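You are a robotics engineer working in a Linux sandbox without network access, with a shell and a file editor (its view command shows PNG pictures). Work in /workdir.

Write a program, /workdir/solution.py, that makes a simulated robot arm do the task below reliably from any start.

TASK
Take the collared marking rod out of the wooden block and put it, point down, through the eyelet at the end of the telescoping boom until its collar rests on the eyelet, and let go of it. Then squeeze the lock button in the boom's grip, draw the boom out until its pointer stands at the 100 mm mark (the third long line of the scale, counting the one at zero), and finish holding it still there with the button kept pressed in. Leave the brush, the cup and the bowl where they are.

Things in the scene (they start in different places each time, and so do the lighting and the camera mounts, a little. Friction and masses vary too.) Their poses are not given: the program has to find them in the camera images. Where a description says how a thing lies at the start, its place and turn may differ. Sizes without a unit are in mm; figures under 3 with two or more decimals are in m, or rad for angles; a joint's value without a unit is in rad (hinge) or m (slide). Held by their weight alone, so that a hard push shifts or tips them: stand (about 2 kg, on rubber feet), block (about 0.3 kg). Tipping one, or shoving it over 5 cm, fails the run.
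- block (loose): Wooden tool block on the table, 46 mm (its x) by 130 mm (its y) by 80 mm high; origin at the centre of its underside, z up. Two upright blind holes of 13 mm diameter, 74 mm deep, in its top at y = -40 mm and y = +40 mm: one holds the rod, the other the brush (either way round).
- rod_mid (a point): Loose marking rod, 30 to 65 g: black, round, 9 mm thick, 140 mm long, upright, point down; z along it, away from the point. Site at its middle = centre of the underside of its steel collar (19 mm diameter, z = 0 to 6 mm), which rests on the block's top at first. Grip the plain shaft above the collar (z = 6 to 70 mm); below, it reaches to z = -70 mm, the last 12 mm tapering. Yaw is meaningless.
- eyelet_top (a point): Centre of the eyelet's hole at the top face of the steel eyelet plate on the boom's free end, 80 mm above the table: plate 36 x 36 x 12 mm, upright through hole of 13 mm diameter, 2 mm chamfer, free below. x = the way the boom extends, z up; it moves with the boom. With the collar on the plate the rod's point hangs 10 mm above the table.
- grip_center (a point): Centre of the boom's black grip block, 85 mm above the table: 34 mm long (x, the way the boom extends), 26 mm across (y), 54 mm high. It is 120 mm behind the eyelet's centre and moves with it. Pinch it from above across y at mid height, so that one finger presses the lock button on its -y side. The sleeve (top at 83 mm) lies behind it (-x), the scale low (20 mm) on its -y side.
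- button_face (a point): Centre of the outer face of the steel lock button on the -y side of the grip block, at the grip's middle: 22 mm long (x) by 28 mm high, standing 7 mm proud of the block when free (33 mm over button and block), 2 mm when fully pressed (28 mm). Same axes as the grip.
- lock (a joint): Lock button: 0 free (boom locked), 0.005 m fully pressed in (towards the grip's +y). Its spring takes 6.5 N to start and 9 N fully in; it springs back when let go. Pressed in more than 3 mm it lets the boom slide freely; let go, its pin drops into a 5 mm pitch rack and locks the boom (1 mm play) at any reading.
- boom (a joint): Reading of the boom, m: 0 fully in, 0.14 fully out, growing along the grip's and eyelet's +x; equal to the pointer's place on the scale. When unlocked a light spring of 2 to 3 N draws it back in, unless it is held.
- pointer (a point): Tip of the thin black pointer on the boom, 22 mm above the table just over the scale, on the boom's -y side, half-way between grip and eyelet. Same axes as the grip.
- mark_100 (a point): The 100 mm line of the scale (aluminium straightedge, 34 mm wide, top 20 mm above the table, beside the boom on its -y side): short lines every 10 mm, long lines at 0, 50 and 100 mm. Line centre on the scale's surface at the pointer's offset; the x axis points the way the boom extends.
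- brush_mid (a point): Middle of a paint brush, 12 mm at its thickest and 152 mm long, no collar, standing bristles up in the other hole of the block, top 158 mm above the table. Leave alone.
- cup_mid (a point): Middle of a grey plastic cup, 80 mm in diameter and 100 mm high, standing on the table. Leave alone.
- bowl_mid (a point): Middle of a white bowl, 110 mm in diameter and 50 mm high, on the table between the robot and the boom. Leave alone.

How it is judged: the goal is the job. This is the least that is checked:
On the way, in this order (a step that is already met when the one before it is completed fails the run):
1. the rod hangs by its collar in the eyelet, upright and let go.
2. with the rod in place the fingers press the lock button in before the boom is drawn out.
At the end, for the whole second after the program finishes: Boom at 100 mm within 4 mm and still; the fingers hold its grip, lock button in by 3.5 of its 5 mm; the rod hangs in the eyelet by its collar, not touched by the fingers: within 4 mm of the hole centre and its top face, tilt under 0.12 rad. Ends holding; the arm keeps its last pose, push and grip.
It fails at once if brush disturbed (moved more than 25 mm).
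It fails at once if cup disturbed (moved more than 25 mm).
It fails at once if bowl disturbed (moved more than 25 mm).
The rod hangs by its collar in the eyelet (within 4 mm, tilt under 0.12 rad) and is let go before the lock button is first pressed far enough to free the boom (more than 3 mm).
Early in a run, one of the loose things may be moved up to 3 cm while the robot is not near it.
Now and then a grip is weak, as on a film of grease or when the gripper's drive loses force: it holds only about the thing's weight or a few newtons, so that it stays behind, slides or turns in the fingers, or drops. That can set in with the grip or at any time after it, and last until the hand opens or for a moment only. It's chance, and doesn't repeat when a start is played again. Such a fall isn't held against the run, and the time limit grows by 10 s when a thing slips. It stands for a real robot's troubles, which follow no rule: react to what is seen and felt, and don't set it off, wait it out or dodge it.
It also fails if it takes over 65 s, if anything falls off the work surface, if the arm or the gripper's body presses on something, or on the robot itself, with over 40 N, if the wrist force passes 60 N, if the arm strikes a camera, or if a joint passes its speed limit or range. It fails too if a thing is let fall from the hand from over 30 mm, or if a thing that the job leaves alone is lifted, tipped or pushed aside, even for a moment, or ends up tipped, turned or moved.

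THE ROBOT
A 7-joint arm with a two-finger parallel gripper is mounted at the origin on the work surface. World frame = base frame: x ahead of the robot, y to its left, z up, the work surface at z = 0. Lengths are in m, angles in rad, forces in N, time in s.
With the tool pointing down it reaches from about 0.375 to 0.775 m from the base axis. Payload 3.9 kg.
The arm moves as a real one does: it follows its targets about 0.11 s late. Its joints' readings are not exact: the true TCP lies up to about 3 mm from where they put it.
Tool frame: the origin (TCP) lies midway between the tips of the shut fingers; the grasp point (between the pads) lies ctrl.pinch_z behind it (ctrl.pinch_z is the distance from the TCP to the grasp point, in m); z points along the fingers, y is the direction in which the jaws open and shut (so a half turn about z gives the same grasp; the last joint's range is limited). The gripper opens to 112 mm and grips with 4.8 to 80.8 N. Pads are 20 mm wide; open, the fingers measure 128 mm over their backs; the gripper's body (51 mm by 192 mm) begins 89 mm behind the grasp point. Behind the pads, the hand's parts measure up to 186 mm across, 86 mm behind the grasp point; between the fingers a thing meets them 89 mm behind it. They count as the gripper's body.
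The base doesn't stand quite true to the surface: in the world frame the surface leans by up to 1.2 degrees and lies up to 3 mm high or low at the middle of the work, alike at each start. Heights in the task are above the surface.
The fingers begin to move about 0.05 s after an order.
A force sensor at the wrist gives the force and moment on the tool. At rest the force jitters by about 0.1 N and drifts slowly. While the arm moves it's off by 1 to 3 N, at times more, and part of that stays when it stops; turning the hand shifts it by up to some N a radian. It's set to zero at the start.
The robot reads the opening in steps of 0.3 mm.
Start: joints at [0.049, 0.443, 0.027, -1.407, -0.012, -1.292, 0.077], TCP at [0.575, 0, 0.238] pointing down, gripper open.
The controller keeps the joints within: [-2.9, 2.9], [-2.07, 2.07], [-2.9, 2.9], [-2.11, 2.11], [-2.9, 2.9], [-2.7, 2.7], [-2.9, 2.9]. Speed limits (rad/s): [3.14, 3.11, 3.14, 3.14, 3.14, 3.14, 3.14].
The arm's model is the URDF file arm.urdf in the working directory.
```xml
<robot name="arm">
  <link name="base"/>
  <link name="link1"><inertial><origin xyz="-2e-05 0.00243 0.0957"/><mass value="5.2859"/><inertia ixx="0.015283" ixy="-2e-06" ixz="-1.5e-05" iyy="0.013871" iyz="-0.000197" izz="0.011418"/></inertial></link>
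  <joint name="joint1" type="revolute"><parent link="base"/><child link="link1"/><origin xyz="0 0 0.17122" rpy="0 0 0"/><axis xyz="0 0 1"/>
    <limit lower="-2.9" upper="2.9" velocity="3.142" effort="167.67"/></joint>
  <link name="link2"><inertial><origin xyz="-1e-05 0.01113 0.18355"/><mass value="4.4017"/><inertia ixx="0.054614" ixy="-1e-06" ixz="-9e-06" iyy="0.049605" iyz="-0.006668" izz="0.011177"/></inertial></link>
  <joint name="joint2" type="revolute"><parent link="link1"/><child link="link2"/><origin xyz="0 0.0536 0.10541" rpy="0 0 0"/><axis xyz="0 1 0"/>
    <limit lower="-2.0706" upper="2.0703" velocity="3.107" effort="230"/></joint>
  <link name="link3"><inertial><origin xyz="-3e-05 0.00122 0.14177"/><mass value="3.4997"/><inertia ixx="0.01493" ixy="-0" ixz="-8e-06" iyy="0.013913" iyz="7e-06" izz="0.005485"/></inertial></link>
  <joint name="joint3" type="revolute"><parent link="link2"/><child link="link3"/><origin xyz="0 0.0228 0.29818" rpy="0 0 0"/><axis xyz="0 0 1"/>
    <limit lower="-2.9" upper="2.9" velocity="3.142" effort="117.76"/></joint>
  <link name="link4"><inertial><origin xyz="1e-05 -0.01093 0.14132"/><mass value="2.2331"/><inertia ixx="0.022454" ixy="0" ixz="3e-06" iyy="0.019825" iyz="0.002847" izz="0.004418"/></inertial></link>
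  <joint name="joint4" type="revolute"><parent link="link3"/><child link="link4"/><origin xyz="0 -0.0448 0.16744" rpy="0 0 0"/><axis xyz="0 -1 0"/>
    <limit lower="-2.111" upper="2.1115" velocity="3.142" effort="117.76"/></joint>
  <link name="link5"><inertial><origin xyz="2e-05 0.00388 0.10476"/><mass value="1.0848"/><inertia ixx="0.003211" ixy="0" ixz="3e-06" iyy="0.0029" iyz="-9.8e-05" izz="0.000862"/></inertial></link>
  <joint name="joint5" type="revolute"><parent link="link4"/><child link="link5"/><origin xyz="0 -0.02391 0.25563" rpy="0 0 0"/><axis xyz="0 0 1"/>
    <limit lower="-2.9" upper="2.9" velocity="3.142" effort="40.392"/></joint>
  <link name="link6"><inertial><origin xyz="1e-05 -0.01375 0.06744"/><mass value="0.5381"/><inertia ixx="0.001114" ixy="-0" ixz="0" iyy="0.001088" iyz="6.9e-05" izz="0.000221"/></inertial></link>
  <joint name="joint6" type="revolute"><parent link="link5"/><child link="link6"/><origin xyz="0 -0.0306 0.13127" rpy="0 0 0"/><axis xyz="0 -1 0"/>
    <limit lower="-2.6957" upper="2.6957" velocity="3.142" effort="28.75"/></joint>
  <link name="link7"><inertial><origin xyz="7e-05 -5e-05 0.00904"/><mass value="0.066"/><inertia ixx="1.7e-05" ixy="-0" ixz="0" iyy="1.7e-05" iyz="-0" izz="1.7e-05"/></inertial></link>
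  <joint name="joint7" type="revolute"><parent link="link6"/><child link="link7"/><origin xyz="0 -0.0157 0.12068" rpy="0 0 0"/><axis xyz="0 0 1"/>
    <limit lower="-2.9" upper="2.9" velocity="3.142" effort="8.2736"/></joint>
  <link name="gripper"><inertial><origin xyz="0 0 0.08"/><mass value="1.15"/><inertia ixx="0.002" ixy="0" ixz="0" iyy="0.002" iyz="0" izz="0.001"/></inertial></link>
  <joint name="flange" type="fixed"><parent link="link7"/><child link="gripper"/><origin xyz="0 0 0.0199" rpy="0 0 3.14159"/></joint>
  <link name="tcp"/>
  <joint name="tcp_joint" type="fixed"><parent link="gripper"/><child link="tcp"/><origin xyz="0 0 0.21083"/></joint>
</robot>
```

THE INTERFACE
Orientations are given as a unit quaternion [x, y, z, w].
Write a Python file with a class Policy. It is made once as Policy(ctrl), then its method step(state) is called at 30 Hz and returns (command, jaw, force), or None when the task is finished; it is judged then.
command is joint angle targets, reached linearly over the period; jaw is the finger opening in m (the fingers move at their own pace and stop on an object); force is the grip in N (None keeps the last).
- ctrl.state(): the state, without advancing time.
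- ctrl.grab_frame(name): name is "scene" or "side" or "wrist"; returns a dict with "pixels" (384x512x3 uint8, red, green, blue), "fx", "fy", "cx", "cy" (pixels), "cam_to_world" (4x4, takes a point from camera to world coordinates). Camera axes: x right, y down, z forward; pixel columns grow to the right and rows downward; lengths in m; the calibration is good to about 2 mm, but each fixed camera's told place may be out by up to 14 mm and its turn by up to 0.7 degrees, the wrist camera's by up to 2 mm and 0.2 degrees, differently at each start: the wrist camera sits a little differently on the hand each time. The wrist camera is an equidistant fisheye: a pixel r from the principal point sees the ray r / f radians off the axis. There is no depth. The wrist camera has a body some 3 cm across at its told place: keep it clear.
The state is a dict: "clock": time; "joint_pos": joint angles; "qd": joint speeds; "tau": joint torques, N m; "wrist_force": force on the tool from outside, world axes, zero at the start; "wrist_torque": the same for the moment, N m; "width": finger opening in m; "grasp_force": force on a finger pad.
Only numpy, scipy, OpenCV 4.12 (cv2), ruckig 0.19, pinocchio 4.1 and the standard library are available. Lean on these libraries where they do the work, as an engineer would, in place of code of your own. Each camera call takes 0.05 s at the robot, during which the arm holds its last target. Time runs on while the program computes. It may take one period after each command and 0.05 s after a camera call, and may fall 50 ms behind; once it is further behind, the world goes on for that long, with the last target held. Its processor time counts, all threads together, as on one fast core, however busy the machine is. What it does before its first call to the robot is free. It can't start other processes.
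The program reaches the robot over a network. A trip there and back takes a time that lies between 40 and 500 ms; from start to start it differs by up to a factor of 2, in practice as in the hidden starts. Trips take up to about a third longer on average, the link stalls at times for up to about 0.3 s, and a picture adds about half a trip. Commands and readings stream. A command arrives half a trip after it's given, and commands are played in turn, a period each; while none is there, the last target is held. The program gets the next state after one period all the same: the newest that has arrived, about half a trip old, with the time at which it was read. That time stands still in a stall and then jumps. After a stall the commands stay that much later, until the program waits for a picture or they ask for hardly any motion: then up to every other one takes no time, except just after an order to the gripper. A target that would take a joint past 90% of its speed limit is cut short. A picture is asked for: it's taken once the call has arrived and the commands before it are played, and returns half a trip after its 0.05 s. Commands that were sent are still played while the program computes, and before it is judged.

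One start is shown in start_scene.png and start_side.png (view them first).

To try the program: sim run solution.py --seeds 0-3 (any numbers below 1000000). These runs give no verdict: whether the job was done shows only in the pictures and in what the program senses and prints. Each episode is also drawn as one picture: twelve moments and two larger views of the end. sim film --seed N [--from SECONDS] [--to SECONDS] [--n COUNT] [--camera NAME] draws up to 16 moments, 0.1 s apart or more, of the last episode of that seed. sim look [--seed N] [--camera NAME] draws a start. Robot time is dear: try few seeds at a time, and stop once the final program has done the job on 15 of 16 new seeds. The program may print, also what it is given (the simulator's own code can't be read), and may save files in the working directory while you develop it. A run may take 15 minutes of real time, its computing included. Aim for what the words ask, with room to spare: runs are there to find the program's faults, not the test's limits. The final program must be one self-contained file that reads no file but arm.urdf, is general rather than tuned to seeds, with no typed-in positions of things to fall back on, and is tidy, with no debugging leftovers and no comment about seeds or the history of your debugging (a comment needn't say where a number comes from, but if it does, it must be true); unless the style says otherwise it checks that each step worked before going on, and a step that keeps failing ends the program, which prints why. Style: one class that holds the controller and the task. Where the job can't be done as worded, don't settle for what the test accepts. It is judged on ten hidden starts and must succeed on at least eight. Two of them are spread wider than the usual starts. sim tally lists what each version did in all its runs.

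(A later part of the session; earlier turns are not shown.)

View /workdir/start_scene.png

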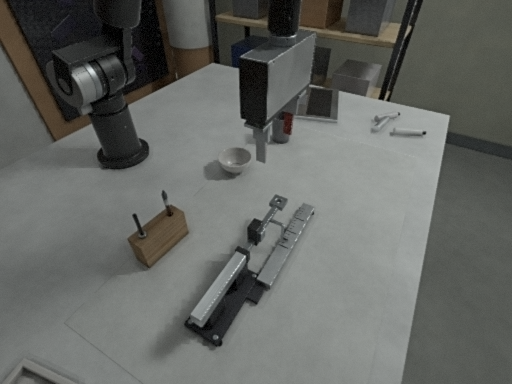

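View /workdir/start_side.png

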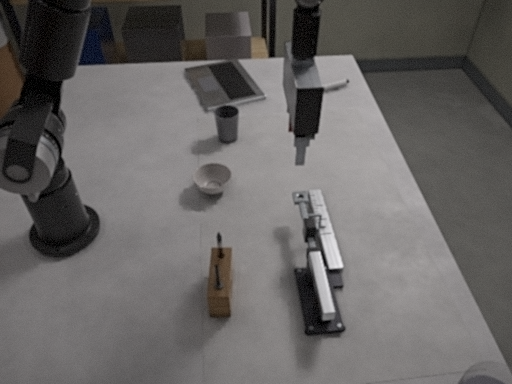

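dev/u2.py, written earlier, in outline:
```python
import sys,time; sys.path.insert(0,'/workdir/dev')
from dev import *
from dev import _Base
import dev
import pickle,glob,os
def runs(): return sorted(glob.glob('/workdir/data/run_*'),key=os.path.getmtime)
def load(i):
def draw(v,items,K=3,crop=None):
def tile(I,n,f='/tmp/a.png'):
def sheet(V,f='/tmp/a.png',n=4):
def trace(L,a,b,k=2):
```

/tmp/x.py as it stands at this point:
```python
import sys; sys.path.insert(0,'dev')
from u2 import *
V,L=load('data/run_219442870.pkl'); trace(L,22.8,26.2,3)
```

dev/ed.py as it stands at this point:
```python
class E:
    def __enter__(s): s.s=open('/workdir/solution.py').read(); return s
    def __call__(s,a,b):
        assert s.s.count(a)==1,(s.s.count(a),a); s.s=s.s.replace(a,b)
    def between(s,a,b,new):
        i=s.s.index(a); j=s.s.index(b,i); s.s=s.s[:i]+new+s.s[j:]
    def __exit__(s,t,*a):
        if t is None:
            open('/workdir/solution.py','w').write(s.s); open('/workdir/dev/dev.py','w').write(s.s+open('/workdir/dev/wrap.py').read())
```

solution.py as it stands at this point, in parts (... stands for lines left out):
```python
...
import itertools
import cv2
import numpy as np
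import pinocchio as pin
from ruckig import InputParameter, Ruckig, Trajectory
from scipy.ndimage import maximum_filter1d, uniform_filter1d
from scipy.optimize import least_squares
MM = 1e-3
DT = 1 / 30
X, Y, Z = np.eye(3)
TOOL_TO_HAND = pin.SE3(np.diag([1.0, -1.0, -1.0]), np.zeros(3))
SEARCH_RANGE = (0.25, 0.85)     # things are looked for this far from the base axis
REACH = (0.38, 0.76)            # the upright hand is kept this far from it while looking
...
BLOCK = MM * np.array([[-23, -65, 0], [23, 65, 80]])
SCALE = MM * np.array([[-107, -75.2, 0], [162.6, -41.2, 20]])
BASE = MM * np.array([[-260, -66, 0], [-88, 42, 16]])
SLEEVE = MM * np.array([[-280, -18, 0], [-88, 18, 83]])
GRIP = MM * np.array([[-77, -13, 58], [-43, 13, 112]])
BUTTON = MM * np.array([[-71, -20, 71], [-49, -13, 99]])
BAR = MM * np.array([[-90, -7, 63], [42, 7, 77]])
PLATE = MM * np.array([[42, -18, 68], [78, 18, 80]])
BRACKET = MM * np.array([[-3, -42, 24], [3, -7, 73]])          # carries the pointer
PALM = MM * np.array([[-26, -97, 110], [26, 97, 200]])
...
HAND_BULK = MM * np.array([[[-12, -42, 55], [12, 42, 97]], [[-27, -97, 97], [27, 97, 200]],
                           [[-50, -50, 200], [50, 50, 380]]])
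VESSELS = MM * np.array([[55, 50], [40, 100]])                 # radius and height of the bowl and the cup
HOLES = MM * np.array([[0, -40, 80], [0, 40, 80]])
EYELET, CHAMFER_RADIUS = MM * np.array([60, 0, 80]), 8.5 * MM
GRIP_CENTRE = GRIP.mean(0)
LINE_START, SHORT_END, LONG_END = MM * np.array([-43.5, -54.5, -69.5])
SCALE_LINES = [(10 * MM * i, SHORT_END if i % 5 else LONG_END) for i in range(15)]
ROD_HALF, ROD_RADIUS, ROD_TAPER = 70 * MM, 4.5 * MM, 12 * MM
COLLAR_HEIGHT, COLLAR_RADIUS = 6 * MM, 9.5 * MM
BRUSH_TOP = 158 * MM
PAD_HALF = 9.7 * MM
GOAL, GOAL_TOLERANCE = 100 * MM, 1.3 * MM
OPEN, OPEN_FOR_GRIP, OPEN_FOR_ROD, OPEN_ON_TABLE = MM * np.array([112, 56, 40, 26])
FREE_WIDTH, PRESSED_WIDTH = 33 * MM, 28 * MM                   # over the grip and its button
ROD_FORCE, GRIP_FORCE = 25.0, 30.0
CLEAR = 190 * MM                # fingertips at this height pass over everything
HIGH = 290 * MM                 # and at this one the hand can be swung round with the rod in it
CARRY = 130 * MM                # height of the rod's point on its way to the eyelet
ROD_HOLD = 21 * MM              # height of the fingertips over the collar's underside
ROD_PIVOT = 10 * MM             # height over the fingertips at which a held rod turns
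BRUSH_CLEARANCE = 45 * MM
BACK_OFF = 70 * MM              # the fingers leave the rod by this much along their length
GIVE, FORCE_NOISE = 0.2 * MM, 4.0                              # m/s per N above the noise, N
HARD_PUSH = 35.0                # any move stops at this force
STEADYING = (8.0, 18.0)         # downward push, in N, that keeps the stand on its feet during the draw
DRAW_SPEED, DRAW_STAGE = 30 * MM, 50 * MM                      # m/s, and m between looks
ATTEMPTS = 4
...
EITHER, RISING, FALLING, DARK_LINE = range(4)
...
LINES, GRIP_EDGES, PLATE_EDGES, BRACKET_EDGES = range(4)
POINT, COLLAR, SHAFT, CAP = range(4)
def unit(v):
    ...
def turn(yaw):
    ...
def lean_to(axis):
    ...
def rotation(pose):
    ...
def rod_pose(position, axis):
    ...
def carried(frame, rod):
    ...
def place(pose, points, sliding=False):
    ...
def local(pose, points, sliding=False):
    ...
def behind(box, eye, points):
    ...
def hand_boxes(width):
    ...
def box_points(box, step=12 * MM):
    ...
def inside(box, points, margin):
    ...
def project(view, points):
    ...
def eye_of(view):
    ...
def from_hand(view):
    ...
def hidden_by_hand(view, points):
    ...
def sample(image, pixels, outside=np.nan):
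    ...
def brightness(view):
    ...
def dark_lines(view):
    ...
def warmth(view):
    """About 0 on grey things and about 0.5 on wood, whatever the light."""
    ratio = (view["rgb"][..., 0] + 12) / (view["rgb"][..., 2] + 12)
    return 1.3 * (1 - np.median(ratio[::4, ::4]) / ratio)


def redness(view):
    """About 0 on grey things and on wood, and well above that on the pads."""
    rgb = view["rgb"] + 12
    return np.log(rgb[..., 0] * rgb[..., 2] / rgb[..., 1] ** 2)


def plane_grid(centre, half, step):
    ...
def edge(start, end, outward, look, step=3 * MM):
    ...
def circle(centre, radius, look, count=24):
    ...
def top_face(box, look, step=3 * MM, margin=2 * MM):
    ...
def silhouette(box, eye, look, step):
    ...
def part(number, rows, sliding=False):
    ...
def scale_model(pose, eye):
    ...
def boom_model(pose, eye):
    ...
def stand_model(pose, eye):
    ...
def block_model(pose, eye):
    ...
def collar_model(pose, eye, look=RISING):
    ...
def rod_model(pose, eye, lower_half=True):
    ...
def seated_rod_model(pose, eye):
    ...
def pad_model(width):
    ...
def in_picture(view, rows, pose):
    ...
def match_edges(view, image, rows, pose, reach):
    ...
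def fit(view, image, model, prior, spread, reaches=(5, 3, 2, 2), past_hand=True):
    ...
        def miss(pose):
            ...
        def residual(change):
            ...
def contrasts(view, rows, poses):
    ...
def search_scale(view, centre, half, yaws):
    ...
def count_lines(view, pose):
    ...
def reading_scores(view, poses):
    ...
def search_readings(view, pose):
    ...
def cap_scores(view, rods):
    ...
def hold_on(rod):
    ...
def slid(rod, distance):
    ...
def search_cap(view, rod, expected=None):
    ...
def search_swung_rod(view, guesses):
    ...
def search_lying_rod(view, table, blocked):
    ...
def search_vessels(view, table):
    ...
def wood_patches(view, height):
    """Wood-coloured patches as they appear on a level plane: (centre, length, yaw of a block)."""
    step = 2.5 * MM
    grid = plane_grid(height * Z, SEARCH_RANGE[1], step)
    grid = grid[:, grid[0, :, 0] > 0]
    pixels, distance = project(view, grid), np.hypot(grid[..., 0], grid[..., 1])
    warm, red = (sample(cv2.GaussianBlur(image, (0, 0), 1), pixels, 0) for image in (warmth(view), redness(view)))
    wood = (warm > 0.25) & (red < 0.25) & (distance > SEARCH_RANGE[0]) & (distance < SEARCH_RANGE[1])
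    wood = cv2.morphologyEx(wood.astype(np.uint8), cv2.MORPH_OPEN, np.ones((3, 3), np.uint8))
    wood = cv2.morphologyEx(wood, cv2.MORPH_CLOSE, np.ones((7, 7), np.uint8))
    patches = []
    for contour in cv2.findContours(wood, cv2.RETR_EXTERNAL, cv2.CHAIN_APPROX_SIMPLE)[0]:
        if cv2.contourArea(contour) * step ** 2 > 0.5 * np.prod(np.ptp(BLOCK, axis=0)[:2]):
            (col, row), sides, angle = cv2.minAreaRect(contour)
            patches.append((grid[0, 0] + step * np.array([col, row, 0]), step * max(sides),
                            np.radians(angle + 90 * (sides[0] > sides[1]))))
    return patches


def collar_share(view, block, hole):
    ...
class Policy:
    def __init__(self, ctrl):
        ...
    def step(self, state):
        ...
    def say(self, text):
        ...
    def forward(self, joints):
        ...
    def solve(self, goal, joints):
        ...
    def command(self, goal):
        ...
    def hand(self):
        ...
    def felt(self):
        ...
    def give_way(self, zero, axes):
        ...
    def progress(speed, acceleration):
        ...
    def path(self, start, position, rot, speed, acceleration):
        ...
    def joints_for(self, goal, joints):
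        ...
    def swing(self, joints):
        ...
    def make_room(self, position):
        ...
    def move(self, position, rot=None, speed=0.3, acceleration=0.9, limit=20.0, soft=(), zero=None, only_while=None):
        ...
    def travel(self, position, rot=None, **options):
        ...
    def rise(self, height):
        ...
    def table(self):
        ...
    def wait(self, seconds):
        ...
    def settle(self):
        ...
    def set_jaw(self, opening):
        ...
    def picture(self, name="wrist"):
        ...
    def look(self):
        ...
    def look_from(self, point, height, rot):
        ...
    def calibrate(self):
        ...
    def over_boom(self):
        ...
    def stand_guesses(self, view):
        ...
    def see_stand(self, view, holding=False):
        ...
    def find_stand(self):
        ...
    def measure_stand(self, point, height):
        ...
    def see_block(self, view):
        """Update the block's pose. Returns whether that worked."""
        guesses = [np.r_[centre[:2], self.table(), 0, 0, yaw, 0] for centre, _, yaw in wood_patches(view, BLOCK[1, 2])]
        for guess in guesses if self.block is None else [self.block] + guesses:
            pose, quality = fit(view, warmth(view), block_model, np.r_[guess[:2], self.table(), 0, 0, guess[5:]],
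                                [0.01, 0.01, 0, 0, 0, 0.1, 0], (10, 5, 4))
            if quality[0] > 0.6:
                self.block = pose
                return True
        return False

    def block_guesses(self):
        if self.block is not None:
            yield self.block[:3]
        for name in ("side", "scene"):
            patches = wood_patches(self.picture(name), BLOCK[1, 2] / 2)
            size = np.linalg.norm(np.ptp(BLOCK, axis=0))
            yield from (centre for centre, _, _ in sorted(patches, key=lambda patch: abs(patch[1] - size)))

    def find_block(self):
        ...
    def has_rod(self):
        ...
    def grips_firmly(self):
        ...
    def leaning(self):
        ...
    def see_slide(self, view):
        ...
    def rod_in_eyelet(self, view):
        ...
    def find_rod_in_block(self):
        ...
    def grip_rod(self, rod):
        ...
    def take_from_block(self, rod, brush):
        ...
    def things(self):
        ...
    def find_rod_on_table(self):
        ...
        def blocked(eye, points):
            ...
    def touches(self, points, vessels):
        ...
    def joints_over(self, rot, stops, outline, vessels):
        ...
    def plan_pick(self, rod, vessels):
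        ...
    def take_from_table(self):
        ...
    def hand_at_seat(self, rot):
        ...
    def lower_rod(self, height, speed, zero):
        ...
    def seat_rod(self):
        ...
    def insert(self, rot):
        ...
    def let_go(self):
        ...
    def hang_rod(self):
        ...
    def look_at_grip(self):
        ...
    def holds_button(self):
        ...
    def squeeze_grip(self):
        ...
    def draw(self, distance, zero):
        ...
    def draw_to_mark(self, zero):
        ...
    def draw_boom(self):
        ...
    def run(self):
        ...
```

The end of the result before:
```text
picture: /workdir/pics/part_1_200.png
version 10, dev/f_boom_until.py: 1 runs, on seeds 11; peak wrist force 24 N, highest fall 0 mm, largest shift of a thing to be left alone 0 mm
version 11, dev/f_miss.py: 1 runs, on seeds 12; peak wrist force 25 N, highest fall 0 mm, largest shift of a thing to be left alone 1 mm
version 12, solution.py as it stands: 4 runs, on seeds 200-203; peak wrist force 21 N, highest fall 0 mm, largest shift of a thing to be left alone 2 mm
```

```bash
cd /workdir; sim run solution.py --seeds 204-209 | grep -v drawn
```

```text
seed 204: ran (28.46 s, 1.05 s of it while the program computed)
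  peaks (forces smoothed over 0.04 s; joint_speed as a share of its limit): {'wrist_N': 17.2, 'joint_speed': 0.61}
  printed:
     16.9 s  the rod hangs in the eyelet
     27.1 s  holding the boom at 100.1 mm, 27.8 mm open
seed 205: ran (26.28 s, 0.74 s of it while the program computed)
  peaks (forces smoothed over 0.04 s; joint_speed as a share of its limit): {'wrist_N': 18.65, 'joint_speed': 0.53}
  printed:
     17.3 s  the rod hangs in the eyelet
     24.9 s  holding the boom at 99.2 mm, 27.8 mm open
seed 206: ran (4.38 s, 0.53 s of it while the program computed)
  peaks (forces smoothed over 0.04 s; joint_speed as a share of its limit): {'wrist_N': 1.27, 'joint_speed': 0.22}
  printed:
      2.9 s  giving up: the wooden block is nowhere to be seen
seed 207: ran (29.41 s, 1.05 s of it while the program computed)
  peaks (forces smoothed over 0.04 s; joint_speed as a share of its limit): {'wrist_N': 22.05, 'joint_speed': 0.61}
  printed:
     16.5 s  the rod hangs in the eyelet
     28.1 s  holding the boom at 99.7 mm, 27.8 mm open
seed 208: ran (26.52 s, 0.91 s of it while the program computed)
  peaks (forces smoothed over 0.04 s; joint_speed as a share of its limit): {'wrist_N': 18.61, 'joint_speed': 0.57}
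  printed:
     16.3 s  the rod hangs in the eyelet
     25.2 s  holding the boom at 100.1 mm, 27.8 mm open
seed 209: ran (27.44 s, 0.83 s of it while the program computed)
  peaks (forces smoothed over 0.04 s; joint_speed as a share of its limit): {'wrist_N': 20.64, 'joint_speed': 0.55}
  printed:
     16.6 s  the rod hangs in the eyelet
     26.1 s  holding the boom at 100.3 mm, 27.8 mm open
6 run
```

View /workdir/pics/film_31_206.png

```bash
cd /workdir; ls pics | grep 206; sim run dev/dev.py --seeds 206; cat dev/t7.py
```

```text
The path /workdir/pics/film_31_206.png does not exist. Please provide a valid path.
```

```text
film_36_206.png
seed 206: ran (4.23 s, 0.41 s of it while the program computed)
  peaks (forces smoothed over 0.04 s; joint_speed as a share of its limit): {'wrist_N': 1.27, 'joint_speed': 0.22}
  printed:
    data/run_220296829.pkl
           0.0 stand True [0.6199 0.0266 0.0017 0.0025 0.0046 1.5418 0.0447]
      2.8 s  giving up: the wooden block is nowhere to be seen
seed 206 drawn, picture: /workdir/pics/film_37_206.png
1 run
from u2 import *
dev.VERBOSE=False
V,L=load('data/run_217479652.pkl'); I=[]
for s in range(100,140):
    w=dict(V[1]); w['rgb']=cv2.imread(f'data/looks/{s}_wrist.png')[...,::-1].astype('f4')
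    d=dict(V[2]); d['rgb']=cv2.imread(f'data/looks/{s}_side.png')[...,::-1].astype('f4')
    p=dev._Base(None); ok=p.see_stand(w); q=fit(w,brightness(w),stand_model,p.stand,[0]*7,(2,))[1] if ok else None
    print(s,ok,p.stand[[0,1,5,6]].round(3) if ok else None,q.round(2) if ok else None,[(a[:2].round(3),round(b,3)) for a,b,c in wood_patches(d,.04)])
    I.append(cv2.resize(d['rgb'][...,::-1].astype('u1'),None,fx=.5,fy=.5,interpolation=cv2.INTER_AREA))
tile(I,8)
p=dev._Base(None); home=np.array([0.049, 0.443, 0.027, -1.407, -0.012, -1.292, 0.077])
for z in (.07,.1,.19,.23,.29):
    ok=[r for r in np.arange(.25,.9,.01) if p.joints_for(pin.SE3(turn(1.57),np.array([r,0,z])),home) is not None]; print(z,ok[0],ok[-1])
```

```bash
cd /workdir; cat > /tmp/x.py <<'EOF'
import sys; sys.path.insert(0,'dev')
from u2 import *
V,L=load('data/run_220296829.pkl'); I=[]
for v in V:
    print(v['name'],v['t'],eye_of(v),[(a.round(3),round(b,3)) for a,b,c in wood_patches(v,.04)])
    I+=[v['rgb'][...,::-1].astype('u1'),cv2.cvtColor(np.clip(warmth(v)*400,0,255).astype('u1'),8),cv2.cvtColor(np.clip(redness(v)*400+128,0,255).astype('u1'),8)]
tile(I,3)
EOF
python /tmp/x.py
```

View /tmp/a.png

```text
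wrist 0.0 [0.6462 0.0232 0.4281] []
wrist 0.0 [0.6448 0.0237 0.4273] []
side 0.0 [ 0.4188 -0.8141  0.8736] []
scene 0.0 [ 0.8003 -0.4947  0.6089] [(array([0.425, 0.415, 0.04 ]), 0.138)]
wrist 2.775 [0.4243 0.4121 0.3823] []
```

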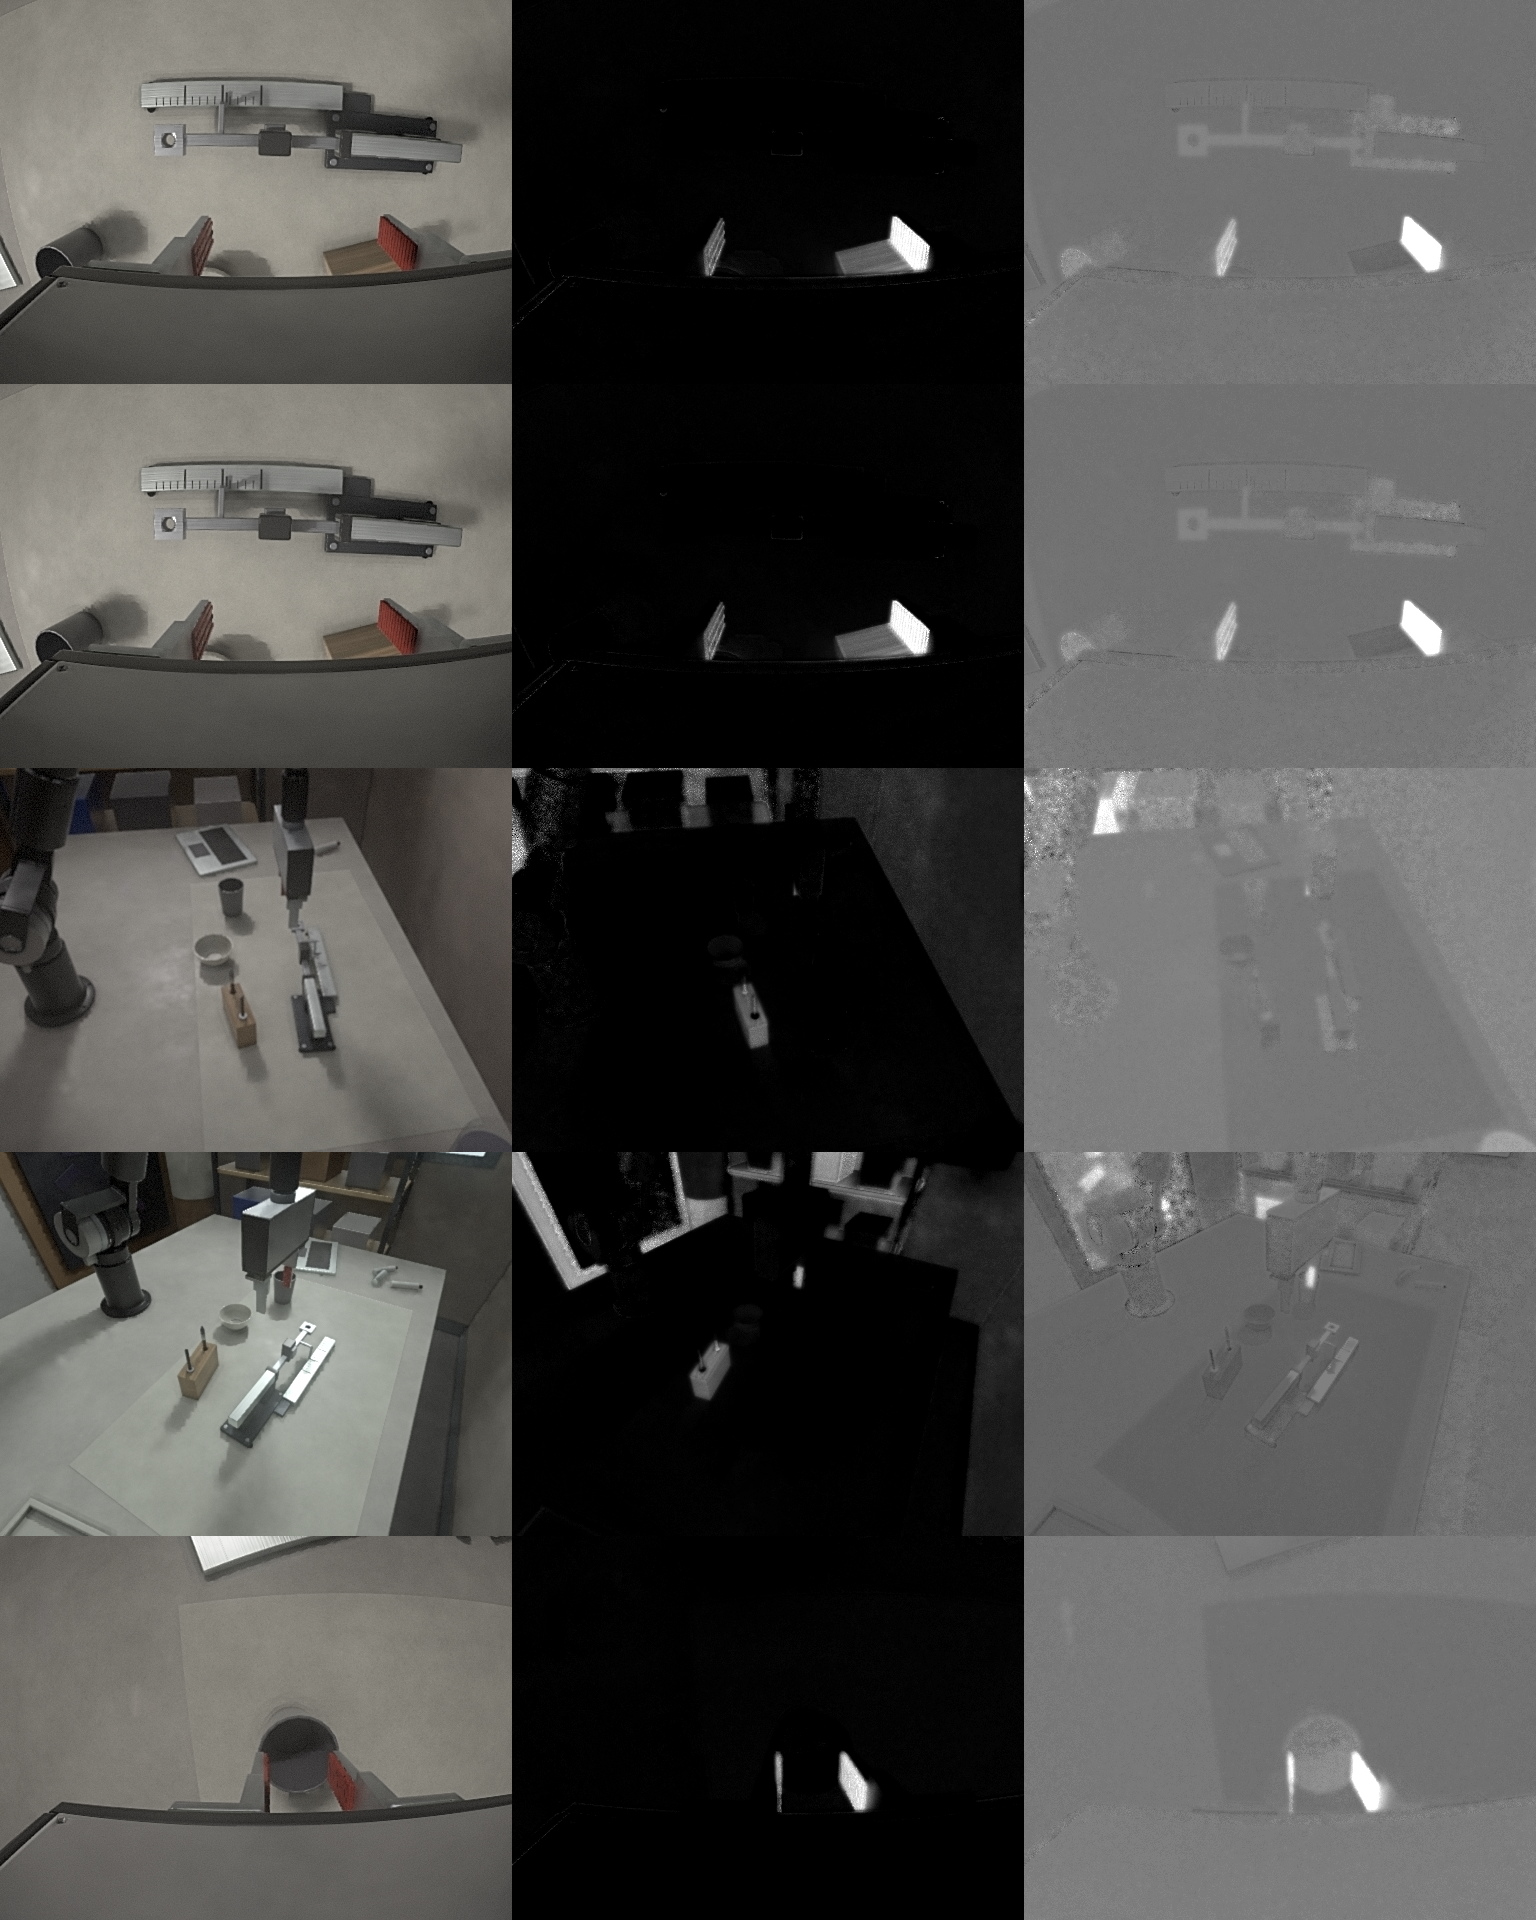

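```bash
cd /workdir; cat > /tmp/x.py <<'EOF'
import sys; sys.path.insert(0,'dev')
from u2 import *
V,L=load('data/run_220296829.pkl'); I=[]
for view in V[2:4]:
    step = 2.5 * MM
    grid = plane_grid(.04 * Z, SEARCH_RANGE[1], step)
    grid = grid[:, grid[0, :, 0] > 0]
    pixels, distance = project(view, grid), np.hypot(grid[..., 0], grid[..., 1])
    warm, red = (sample(cv2.GaussianBlur(image, (0, 0), 1), pixels, 0) for image in (warmth(view), redness(view)))
    wood = (warm > 0.25) & (red < 0.25) & (distance > SEARCH_RANGE[0]) & (distance < SEARCH_RANGE[1])
    I+=[np.clip(warm*400,0,255).astype('u1'),np.clip(red*400+128,0,255).astype('u1'),wood.astype('u1')*255]
    m=(warm>.15)&(np.hypot(grid[...,0]-.43,grid[...,1]+.1)<.15); print(np.percentile(warm[m],[10,50,90]),np.percentile(red[m],[10,50,90]))
    print(wood_patches(view,.04))
tile(I,6)
EOF
python /tmp/x.py
```

View /tmp/a.png

```text
[0.1712 0.216  0.2638] [-0.0472 -0.0215 -0.0095]
[]
[0.1734 0.2289 0.2713] [-0.1047 -0.097  -0.081 ]
[(array([0.4246, 0.4148, 0.04  ]), 0.1383430290222168, np.float64(0.3805063978590416))]
```

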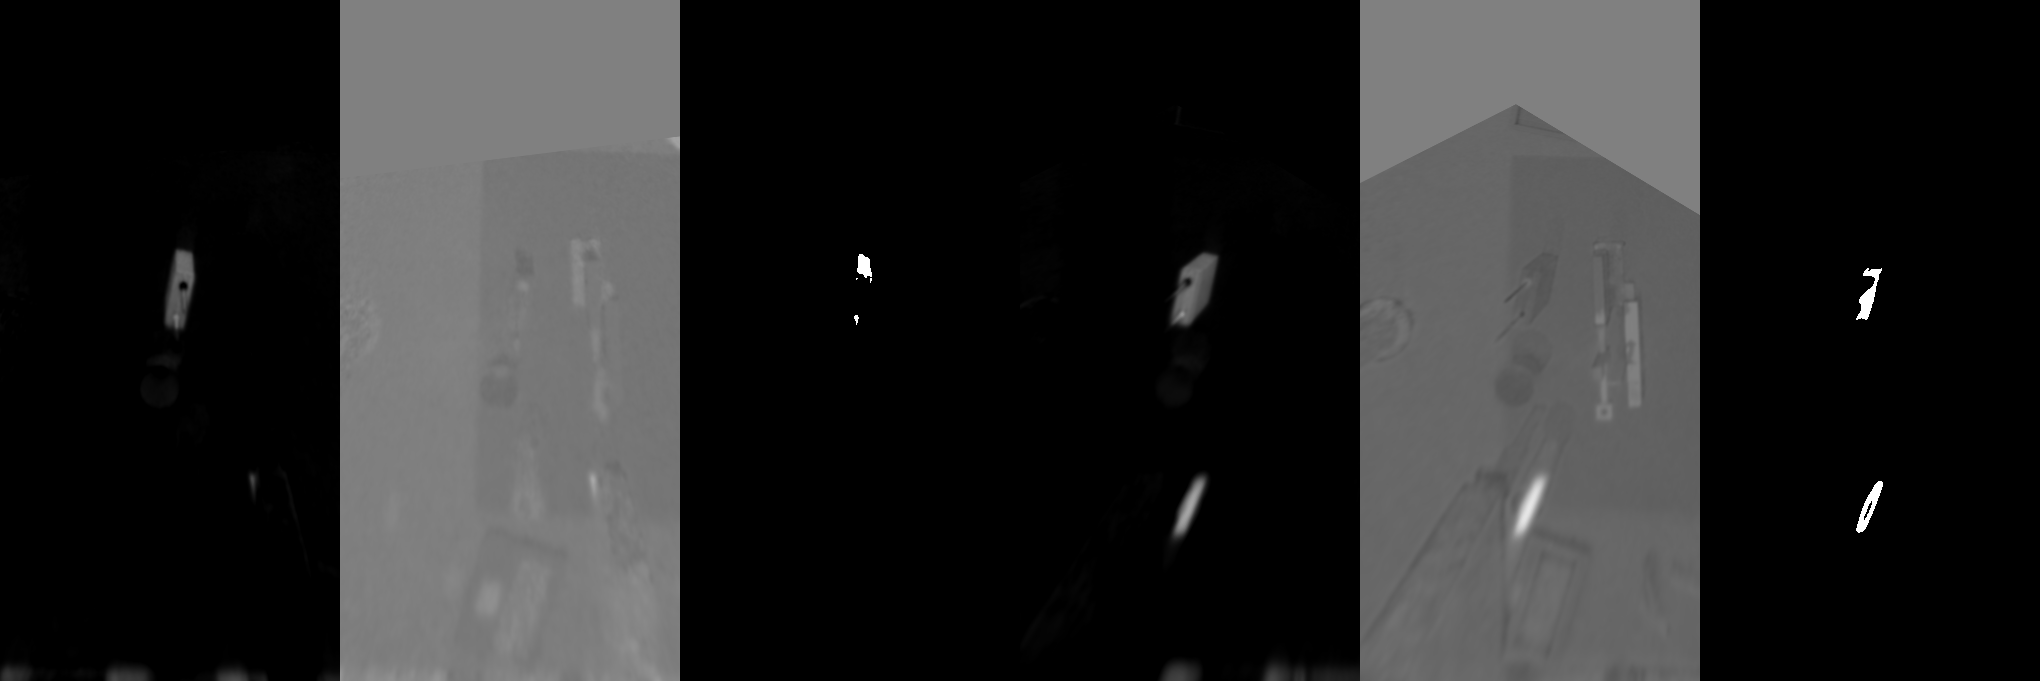

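```bash
cd /workdir/dev; python - <<'EOF'
from ed import E
with E() as e:
    e("""    wood = (warm > 0.25) & (red < 0.25) & (distance > SEARCH_RANGE[0]) & (distance < SEARCH_RANGE[1])
""","""    pads = cv2.dilate((red > 0.2).astype(np.uint8), np.ones((9, 9), np.uint8))
    warm *= (pads == 0) & (distance > SEARCH_RANGE[0]) & (distance < SEARCH_RANGE[1])
    wood = warm > np.clip(cv2.blur(warm, (13, 13)).max() / 2, 0.07, 0.2)
""")
    e('''"""About 0 on grey things and about 0.5 on wood, whatever the light."""''','''"""About 0 on grey things and 0.2 or more on wood, whatever the light."""''')
    e('''    return np.log(rgb[..., 0] * rgb[..., 2] / rgb[..., 1] ** 2)''','''    red = np.log(rgb[..., 0] * rgb[..., 2] / rgb[..., 1] ** 2)
    return red - np.median(red[::4, ::4])''')
    e("""key=lambda patch: abs(patch[1] - size)))
""","""key=lambda patch: abs(patch[1] - size)))
        yield from (turn(bearing) @ X * (REACH[0] + 0.1) for bearing in (0, -0.6, 0.6))
""")
EOF
cd ..; ls data/looks | head -4; sim look --seed 300 --camera side; time sim look --seed 300 --camera wrist
```

```text
100_side.png
100_wrist.png
101_side.png
101_wrist.png
picture: /workdir/pics/look_100.png
picture: /workdir/pics/look_101.png

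real	0m1.273s
user	0m0.047s
sys	0m0.016s
```

```bash
cd /workdir; for s in $(seq 300 349) 206; do for c in side wrist scene; do f=$(sim look --seed $s --camera $c | sed 's/picture: //'); mv $f data/looks/${s}_$c.png; done; done
cat > dev/t13.py <<'EOF'
import sys; sys.path.insert(0,'dev')
from u2 import *
from multiprocessing import Pool
dev.VERBOSE=False
V,L=load('data/run_220296829.pkl')
def go(s):
    def im(k,c):
        w=dict(V[k]); w['rgb']=cv2.imread(f'data/looks/{s}_{c}.png')[...,::-1].astype('f4'); return w
    w=im(1,'wrist'); p=dev._Base(None); ok=p.see_stand(w)
    o=f"{s} {ok} {p.stand[[0,1,5,6]].round(3) if ok else None}"
    for k,c in ((2,'side'),(3,'scene')):
        if not os.path.exists(f'data/looks/{s}_{c}.png'): continue
        d=im(k,c); P=wood_patches(d,.04); W=cv2.blur(warmth(d),(5,5))
        o+=f" | "+' '.join(f"({a[0]:.2f},{a[1]:.2f} L{b:.2f} w{sample(W,project(d,a[None,None]))[0,0]:.2f})" for a,b,_ in P)
    return o
with Pool(4) as P: print('\n'.join(P.map(go,[206,*range(300,350),*range(100,140)])))
EOF
python dev/t13.py
```

```text
206 True [0.62  0.027 1.542 0.045] | (0.45,-0.13 L0.19 w0.11) | (0.44,-0.13 L0.19 w0.27)
300 True [ 0.554 -0.125  1.501  0.018] | (0.41,-0.21 L0.18 w0.40) | (0.40,-0.25 L0.16 w0.29)
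301 True [ 0.651 -0.035  1.886  0.014] | (0.51,-0.11 L0.20 w0.41) | (0.51,-0.12 L0.16 w0.30)
302 True [ 0.647 -0.028  1.673  0.039] | (0.46,-0.18 L0.19 w0.25) | (0.06,0.73 L0.09 w0.22) (0.46,-0.23 L0.17 w0.39)
303 True [0.606 0.002 1.512 0.029] | (0.47,-0.18 L0.18 w0.27) | (0.46,-0.14 L0.19 w0.35)
304 True [ 0.646 -0.063  1.713  0.029] | (0.48,-0.16 L0.19 w0.23) | (0.45,-0.20 L0.15 w0.31)
305 True [ 0.656 -0.097  1.672  0.049] | (0.48,-0.24 L0.18 w0.31) | (0.45,-0.23 L0.16 w0.37)
306 True [ 0.55  -0.072  1.425  0.023] | (0.39,-0.18 L0.19 w0.23) | (0.41,-0.21 L0.18 w0.34)
307 True [ 0.558 -0.079  1.41   0.044] | (0.40,-0.21 L0.18 w0.30) | (0.36,-0.20 L0.19 w0.32)
308 True [ 0.582 -0.075  1.455  0.034] | (0.43,-0.14 L0.19 w0.30) | (0.43,-0.14 L0.19 w0.33)
309 True [ 0.592 -0.051  1.733  0.054] | (0.39,-0.23 L0.18 w0.40) | (0.05,0.82 L0.09 w0.20) (0.39,-0.23 L0.15 w0.37)
310 True [0.61  0.013 1.801 0.033] | (0.03,0.81 L0.09 w0.20) (0.43,-0.12 L0.18 w0.17) | (0.44,-0.13 L0.16 w0.37)
311 True [0.608 0.002 1.755 0.009] | (0.45,-0.11 L0.19 w0.10) | (0.42,-0.08 L0.18 w0.30)
312 True [ 0.588 -0.093  1.866  0.005] | (0.39,-0.20 L0.18 w0.34) | (0.41,-0.23 L0.14 w0.36)
313 True [ 0.596 -0.03   1.903  0.035] | (0.44,-0.18 L0.19 w0.31) | (0.44,-0.21 L0.16 w0.38)
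314 True [ 0.559 -0.112  1.685  0.004] | (0.36,-0.25 L0.19 w0.35) | (0.37,-0.27 L0.14 w0.38)
315 True [ 0.648 -0.089  1.79   0.003] | (0.53,-0.24 L0.18 w0.28) | (0.51,-0.23 L0.15 w0.35)
316 True [ 0.632 -0.027  1.651  0.029] | (0.44,-0.09 L0.20 w0.21) | (0.44,-0.09 L0.20 w0.30)
317 True [ 0.629 -0.145  1.819  0.008] | (0.42,-0.26 L0.18 w0.32) | (0.43,-0.27 L0.15 w0.35)
318 True [ 0.597 -0.043  1.767  0.03 ] | (0.06,0.82 L0.06 w0.30) (0.45,-0.26 L0.17 w0.36) | (0.42,-0.23 L0.17 w0.38)
319 True [0.615 0.125 1.517 0.019] | (0.49,-0.01 L0.21 w0.16) | (0.06,0.75 L0.24 w0.21) (0.47,-0.06 L0.19 w0.28)
320 True [0.633 0.044 1.722 0.004] | (0.33,0.76 L0.09 w0.24) (0.05,0.78 L0.14 w0.33) (0.46,-0.16 L0.18 w0.18) | (0.11,0.77 L0.19 w0.20) (0.46,-0.14 L0.18 w0.32)
321 True [0.597 0.04  1.769 0.013] | (0.44,-0.08 L0.19 w0.48) | (0.42,-0.08 L0.17 w0.33)
322 True [ 0.6   -0.02   1.506 -0.001] | (0.45,-0.19 L0.19 w0.54) | (0.47,-0.18 L0.16 w0.39)
323 True [ 0.639 -0.021  1.689  0.053] | (0.46,-0.12 L0.19 w0.27) | (0.47,-0.13 L0.16 w0.29)
324 True [0.629 0.048 1.535 0.01 ] | (0.50,-0.05 L0.20 w0.17) | (0.48,-0.04 L0.21 w0.29)
325 True [ 0.652 -0.091  1.719  0.034] | (0.48,-0.23 L0.19 w0.28) | (0.48,-0.22 L0.16 w0.31)
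326 True [0.567 0.105 1.889 0.05 ] | (0.41,0.01 L0.21 w0.49) | (0.43,-0.02 L0.18 w0.33)
327 True [0.59  0.021 1.435 0.03 ] | (0.42,-0.11 L0.18 w0.52) | (0.43,-0.12 L0.19 w0.34)
328 True [ 0.617 -0.1    1.429  0.009] | (0.44,-0.25 L0.18 w0.37) | (0.46,-0.26 L0.16 w0.37)
329 True [0.574 0.044 1.568 0.014] | (0.43,-0.08 L0.20 w0.21) | (0.41,-0.06 L0.19 w0.30)
330 True [ 0.643 -0.065  1.515  0.019] | (0.47,-0.27 L0.17 w0.31) | (0.46,-0.25 L0.14 w0.22)
331 True [ 0.585 -0.112  1.534  0.024] | (0.46,-0.23 L0.18 w0.25) | (0.43,-0.22 L0.17 w0.26)
332 True [ 0.589 -0.042  1.764  0.05 ] | (0.40,-0.17 L0.19 w0.28) | (0.41,-0.19 L0.16 w0.41)
333 True [ 0.592 -0.004  1.817  0.004] | (0.44,-0.15 L0.19 w0.20) | (0.41,-0.15 L0.18 w0.41)
334 True [ 0.573 -0.08   1.542  0.049] | (0.41,-0.21 L0.18 w0.38) | (0.41,-0.21 L0.18 w0.37)
335 True [0.584 0.025 1.576 0.043] | (0.45,-0.11 L0.20 w0.33) | (0.41,-0.09 L0.19 w0.31)
336 True [ 0.589 -0.112  1.443  0.013] | (0.40,-0.18 L0.19 w0.30) | (0.39,-0.16 L0.17 w0.33)
337 True [ 0.666 -0.054  1.878  0.029] | (0.55,-0.14 L0.19 w0.43) | (0.05,0.81 L0.09 w0.20) (0.53,-0.13 L0.19 w0.34)
338 True [ 0.511 -0.083  1.702  0.028] | (0.35,-0.28 L0.18 w0.45) | (0.15,0.75 L0.10 w0.22) (0.36,-0.27 L0.14 w0.45)
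339 True [ 0.572 -0.013  1.848  0.034] | (0.42,-0.15 L0.16 w0.59) | (0.42,-0.17 L0.17 w0.33)
340 True [ 0.602 -0.08   1.703  0.018] | (0.46,-0.16 L0.19 w0.21) | (0.42,-0.16 L0.16 w0.36)
341 True [ 0.541 -0.13   1.882  0.055] | (0.37,-0.28 L0.17 w0.28) | (0.05,0.74 L0.25 w0.23) (0.36,-0.30 L0.17 w0.35)
342 True [ 0.619 -0.14   1.896  0.003] | (0.44,-0.21 L0.18 w0.37) | (0.07,0.77 L0.21 w0.26) (0.44,-0.22 L0.16 w0.35)
343 True [0.61  0.034 1.636 0.058] | (0.41,-0.11 L0.19 w0.50) | (0.15,0.73 L0.25 w0.18) (0.42,-0.10 L0.17 w0.30)
344 True [ 0.578 -0.009  1.563  0.008] | (0.40,-0.05 L0.21 w0.22) | (0.08,0.78 L0.19 w0.24) (0.42,-0.08 L0.18 w0.36)
345 True [ 0.566 -0.132  1.444  0.008] | (0.41,-0.28 L0.17 w0.38) | (0.44,-0.32 L0.16 w0.35)
346 True [ 0.551 -0.098  1.528  0.05 ] | (0.38,-0.19 L0.18 w0.17) | (0.10,0.81 L0.20 w0.18) (0.38,-0.17 L0.16 w0.31)
347 True [ 0.592 -0.008  1.468  0.034] | (0.08,0.81 L0.09 w0.26) (0.46,-0.12 L0.19 w0.15) | (0.46,-0.11 L0.17 w0.40)
348 True [ 0.569 -0.064  1.814  0.014] | (0.42,-0.14 L0.18 w0.10) | (0.41,-0.14 L0.18 w0.32)
349 True [0.635 0.043 1.678 0.05 ] | (0.48,-0.09 L0.19 w0.40) | (0.46,-0.13 L0.18 w0.29)
100 True [0.641 0.058 1.696 0.04 ] | (0.44,-0.08 L0.20 w0.19)
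101 True [ 0.616 -0.017  1.695  0.05 ] | (0.40,-0.08 L0.18 w0.55)
102 True [0.581 0.006 1.528 0.035] | (0.46,-0.13 L0.19 w0.15)
103 True [ 0.531 -0.043  1.849  0.024] | (0.40,-0.20 L0.19 w0.32)
104 True [0.608 0.016 1.428 0.03 ] | (0.41,-0.12 L0.17 w0.54)
105 True [ 0.596 -0.143  1.454  0.008] | (0.46,-0.20 L0.18 w0.42)
106 True [ 0.555 -0.089  1.626 -0.   ] | (0.37,-0.20 L0.18 w0.39)
107 True [ 0.642 -0.096  1.461  0.025] | (0.49,-0.20 L0.19 w0.51)
108 True [ 0.587 -0.084  1.558  0.044] | (0.39,-0.26 L0.18 w0.31)
109 True [ 0.605 -0.009  1.546  0.004] | (0.45,-0.19 L0.19 w0.44)
110 True [ 0.614 -0.06   1.919  0.004] | (0.42,-0.24 L0.18 w0.30)
111 True [0.569 0.056 1.735 0.055] | (0.44,-0.08 L0.20 w0.38)
112 True [ 0.58  -0.09   1.898  0.029] | (0.44,-0.17 L0.19 w0.47)
113 True [ 0.653 -0.007  1.704  0.004] | (0.50,-0.07 L0.20 w0.09)
114 True [0.635 0.017 1.601 0.029] | (0.48,-0.05 L0.21 w0.24)
115 True [ 0.626 -0.091  1.826 -0.002] | (0.42,-0.27 L0.17 w0.21)
116 True [ 0.649  0.024  1.894 -0.   ] | (0.51,-0.13 L0.20 w0.33)
117 True [ 0.608 -0.031  1.565  0.025] | (0.43,-0.15 L0.18 w0.31)
118 True [0.6   0.11  1.478 0.013] | (0.42,-0.10 L0.20 w0.18)
119 True [ 0.535 -0.058  1.44   0.044] | (0.38,-0.27 L0.17 w0.35)
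120 True [ 0.591 -0.137  1.733  0.034] | (0.42,-0.20 L0.19 w0.39)
121 True [ 0.611 -0.14   1.691  0.039] | (0.43,-0.22 L0.19 w0.35)
122 True [ 0.583 -0.069  1.476  0.05 ] | (0.03,0.82 L0.06 w0.30) (0.42,-0.17 L0.18 w0.18)
123 True [ 0.631 -0.107  1.464 -0.   ] | (0.44,-0.15 L0.19 w0.30)
124 True [ 0.621 -0.116  1.759  0.045] | (0.42,-0.20 L0.18 w0.27)
125 True [ 0.519 -0.145  1.473  0.04 ] | (0.37,-0.26 L0.18 w0.25)
126 True [0.645 0.061 1.917 0.03 ] | (0.50,-0.14 L0.19 w0.38)
127 True [0.625 0.009 1.666 0.054] | (0.29,0.78 L0.09 w0.43) (0.02,0.79 L0.12 w0.31) (0.43,-0.16 L0.19 w0.58)
128 True [0.641 0.044 1.585 0.004] | (0.46,-0.05 L0.20 w0.20)
129 True [ 0.541 -0.131  1.673  0.015] | (0.34,-0.22 L0.18 w0.21)
130 True [ 0.56  -0.121  1.594  0.01 ] | (0.41,-0.23 L0.17 w0.28)
131 True [ 0.624 -0.113  1.446  0.019] | (0.43,-0.21 L0.19 w0.44)
132 True [ 0.566 -0.009  1.86   0.024] | (0.45,-0.13 L0.19 w0.24)
133 True [ 0.6   -0.073  1.685  0.043] | (0.42,-0.22 L0.19 w0.32)
134 True [ 0.646  0.064  1.598 -0.001] | (0.49,-0.03 L0.21 w0.08)
135 True [ 0.664 -0.009  1.762  0.009] | (0.53,-0.07 L0.20 w0.55)
136 True [ 0.639 -0.027  1.57   0.014] | (0.52,-0.10 L0.20 w0.26)
137 True [ 0.633 -0.038  1.583  0.019] | (0.51,-0.06 L0.20 w0.22)
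138 True [0.611 0.102 1.892 0.055] | (0.47,-0.03 L0.20 w0.50)
139 True [ 0.636 -0.12   1.397  0.054] | (0.50,-0.29 L0.18 w0.30)
```

```bash
cd /workdir/dev; python - <<'EOF'
from ed import E
with E() as e:
    e(", 0.07, 0.2)",", 0.07, 0.15)")
    e.between("""            patches = wood_patches(self.picture(name)""","        yield from (turn(bearing)",'''            centres = [patch[0] for patch in wood_patches(self.picture(name), BLOCK[1, 2] / 2)]
            centres = [centre for centre in centres if np.linalg.norm(centre[:2]) < REACH[1] - 30 * MM]
            yield from sorted(centres, key=lambda centre: np.linalg.norm(centre - self.stand[:3]))
''')
    e("(centre, length, yaw of a block)","(centre, yaw of a block)")
    e("""            patches.append((grid[0, 0] + step * np.array([col, row, 0]), step * max(sides),
                            np.radians(angle + 90 * (sides[0] > sides[1]))))""","""            patches.append((grid[0, 0] + step * np.array([col, row, 0]),
                            np.radians(angle + 90 * (sides[0] > sides[1]))))""")
    e("for centre, _, yaw in wood_patches","for centre, yaw in wood_patches")
    e("""    def block_guesses(self):
""",'''    def block_guesses(self):
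        """Places to look for the block: where it was, where the fixed cameras see wood, and all around."""
''')
EOF
cd ..; cat > dev/t14.py <<'EOF'
import sys; sys.path.insert(0,'dev')
from u2 import *
dev.VERBOSE=False
for f in runs():
    try: V,L=load(f)
    except Exception as e: continue
    o=[]
    for i,v in enumerate(V[:-1]):
        b=V[i+1].get('block')
        if 'hand' in v and b is not None and len(b)==7 and v.get('block') is None:
            p=pol(v); ok=p.see_block(v)
            print(f[-10:-4],ok,((p.block-b)[[0,1]]*1e3).round(1) if ok else '',np.round([collar_share(v,b,h) for h in HOLES],2), np.median(sample(warmth(v),project(v,place(b,plane_grid(.08*Z,.015,.003))))).round(2))
EOF
python dev/t14.py; sim run dev/dev.py --seeds 206
```

```text
163321 True [-0.1  0.2] [-0.02  0.86] 0.36
872648 True [-0.   0.3] [-0.21  0.8 ] 0.31
872652 True [-0.  0.] [-0.04  0.83] 0.35
872660 True [ 0. -0.] [ 0.84 -0.17] 0.35
872647 True [0.  0.3] [ 0.75 -0.18] 0.38
479318 True [ 0.  -0.2] [ 0.85 -0.16] 0.35
479638 True [-0.   0.3] [ 0.78 -0.18] 0.31
479449 True [0.  0.2] [ 0.76 -0.21] 0.38
479652 True [-0.1 -0. ] [-0.08  0.87] 0.35
808129 True [0.  0.2] [-0.08  0.93] 0.36
808181 True [-0.  -0.1] [ 1.07 -0.09] 0.34
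808140 True [ 0. -0.] [0.78 0.03] 0.42
808147 True [-0.   0.1] [0.06 0.8 ] 0.36
059453 True [ 0. -0.] [0.78 0.04] 0.42
058948 True [ 0. -0.] [0.02 0.8 ] 0.36
059113 True [-0. -0.] [-0.09  0.93] 0.36
058981 True [-0. -0.] [ 1.09 -0.01] 0.35
749987 True [0. 0.] [ 0.85 -0.2 ] 0.34
843852 True [0. 0.] [0.93 0.  ] 0.31
925375 True [ 0. -0.] [ 0.95 -0.13] 0.33
027468 True [-0. -0.] [-0.13  0.92] 0.35
442870 True [ 0. -0.] [ 0.95 -0.13] 0.33
592983 True [-0. -0.] [1.07 0.1 ] 0.39
681742 True [0. 0.] [-0.04  0.89] 0.36
774166 True [-0. -0.] [-0.04  0.89] 0.36
seed 206: ran (27.56 s, 0.53 s of it while the program computed)
  peaks (forces smoothed over 0.04 s; joint_speed as a share of its limit): {'wrist_N': 18.01, 'joint_speed': 0.57}
  printed:
    data/run_220740690.pkl
           0.0 stand True [0.6199 0.0266 0.0017 0.0025 0.0046 1.5418 0.0447]
           collar_model [ 0.4512 -0.1752  0.0817  0.      0.      0.      0.    ] [0.85 0.   0.   0.  ]
           6.4 slide 0 [-0.0004  0.     -0.0209  0.      0.0004  0.      0.    ]
           8.9 stand True [ 0.6431  0.0285  0.0026 -0.0034  0.0011  1.5379  0.0442]
           8.9 slide 0 [-0.0004  0.     -0.0209  0.      0.0004  0.      0.    ]
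           10.1 slide 0 [-0.0004  0.     -0.0209  0.      0.0004  0.      0.    ]
           11.5 slide 0 [-0.0004  0.     -0.0209  0.      0.0004  0.      0.    ]
           13.8 slide 0 [-0.0004  0.     -0.0209  0.      0.0004  0.      0.    ]
           16.4 stand True [ 0.6424  0.0284  0.0035 -0.0051  0.0027  1.5408  0.0443]
           seated_rod_model [ 0.6464  0.1353  0.083   0.0117 -0.0216  0.      0.    ] [0.   0.9  0.73 0.8 ]
     16.4 s  the rod hangs in the eyelet
           20.6 stand True [ 0.6427  0.0286  0.0049 -0.0139  0.0068  1.5418  0.0418]
           24.1 stand True [ 0.6427  0.0285  0.0049 -0.0109  0.0068  1.5447  0.091 ]
           25.4 stand True [ 0.6427  0.0284  0.0053 -0.0129  0.0066  1.5446  0.0999]
           26.0 stand True [ 0.6427  0.0284  0.0053 -0.0125  0.0062  1.5443  0.0999]
     26.2 s  holding the boom at 99.9 mm, 27.8 mm open
seed 206 drawn, picture: /workdir/pics/film_38_206.png
1 run
```

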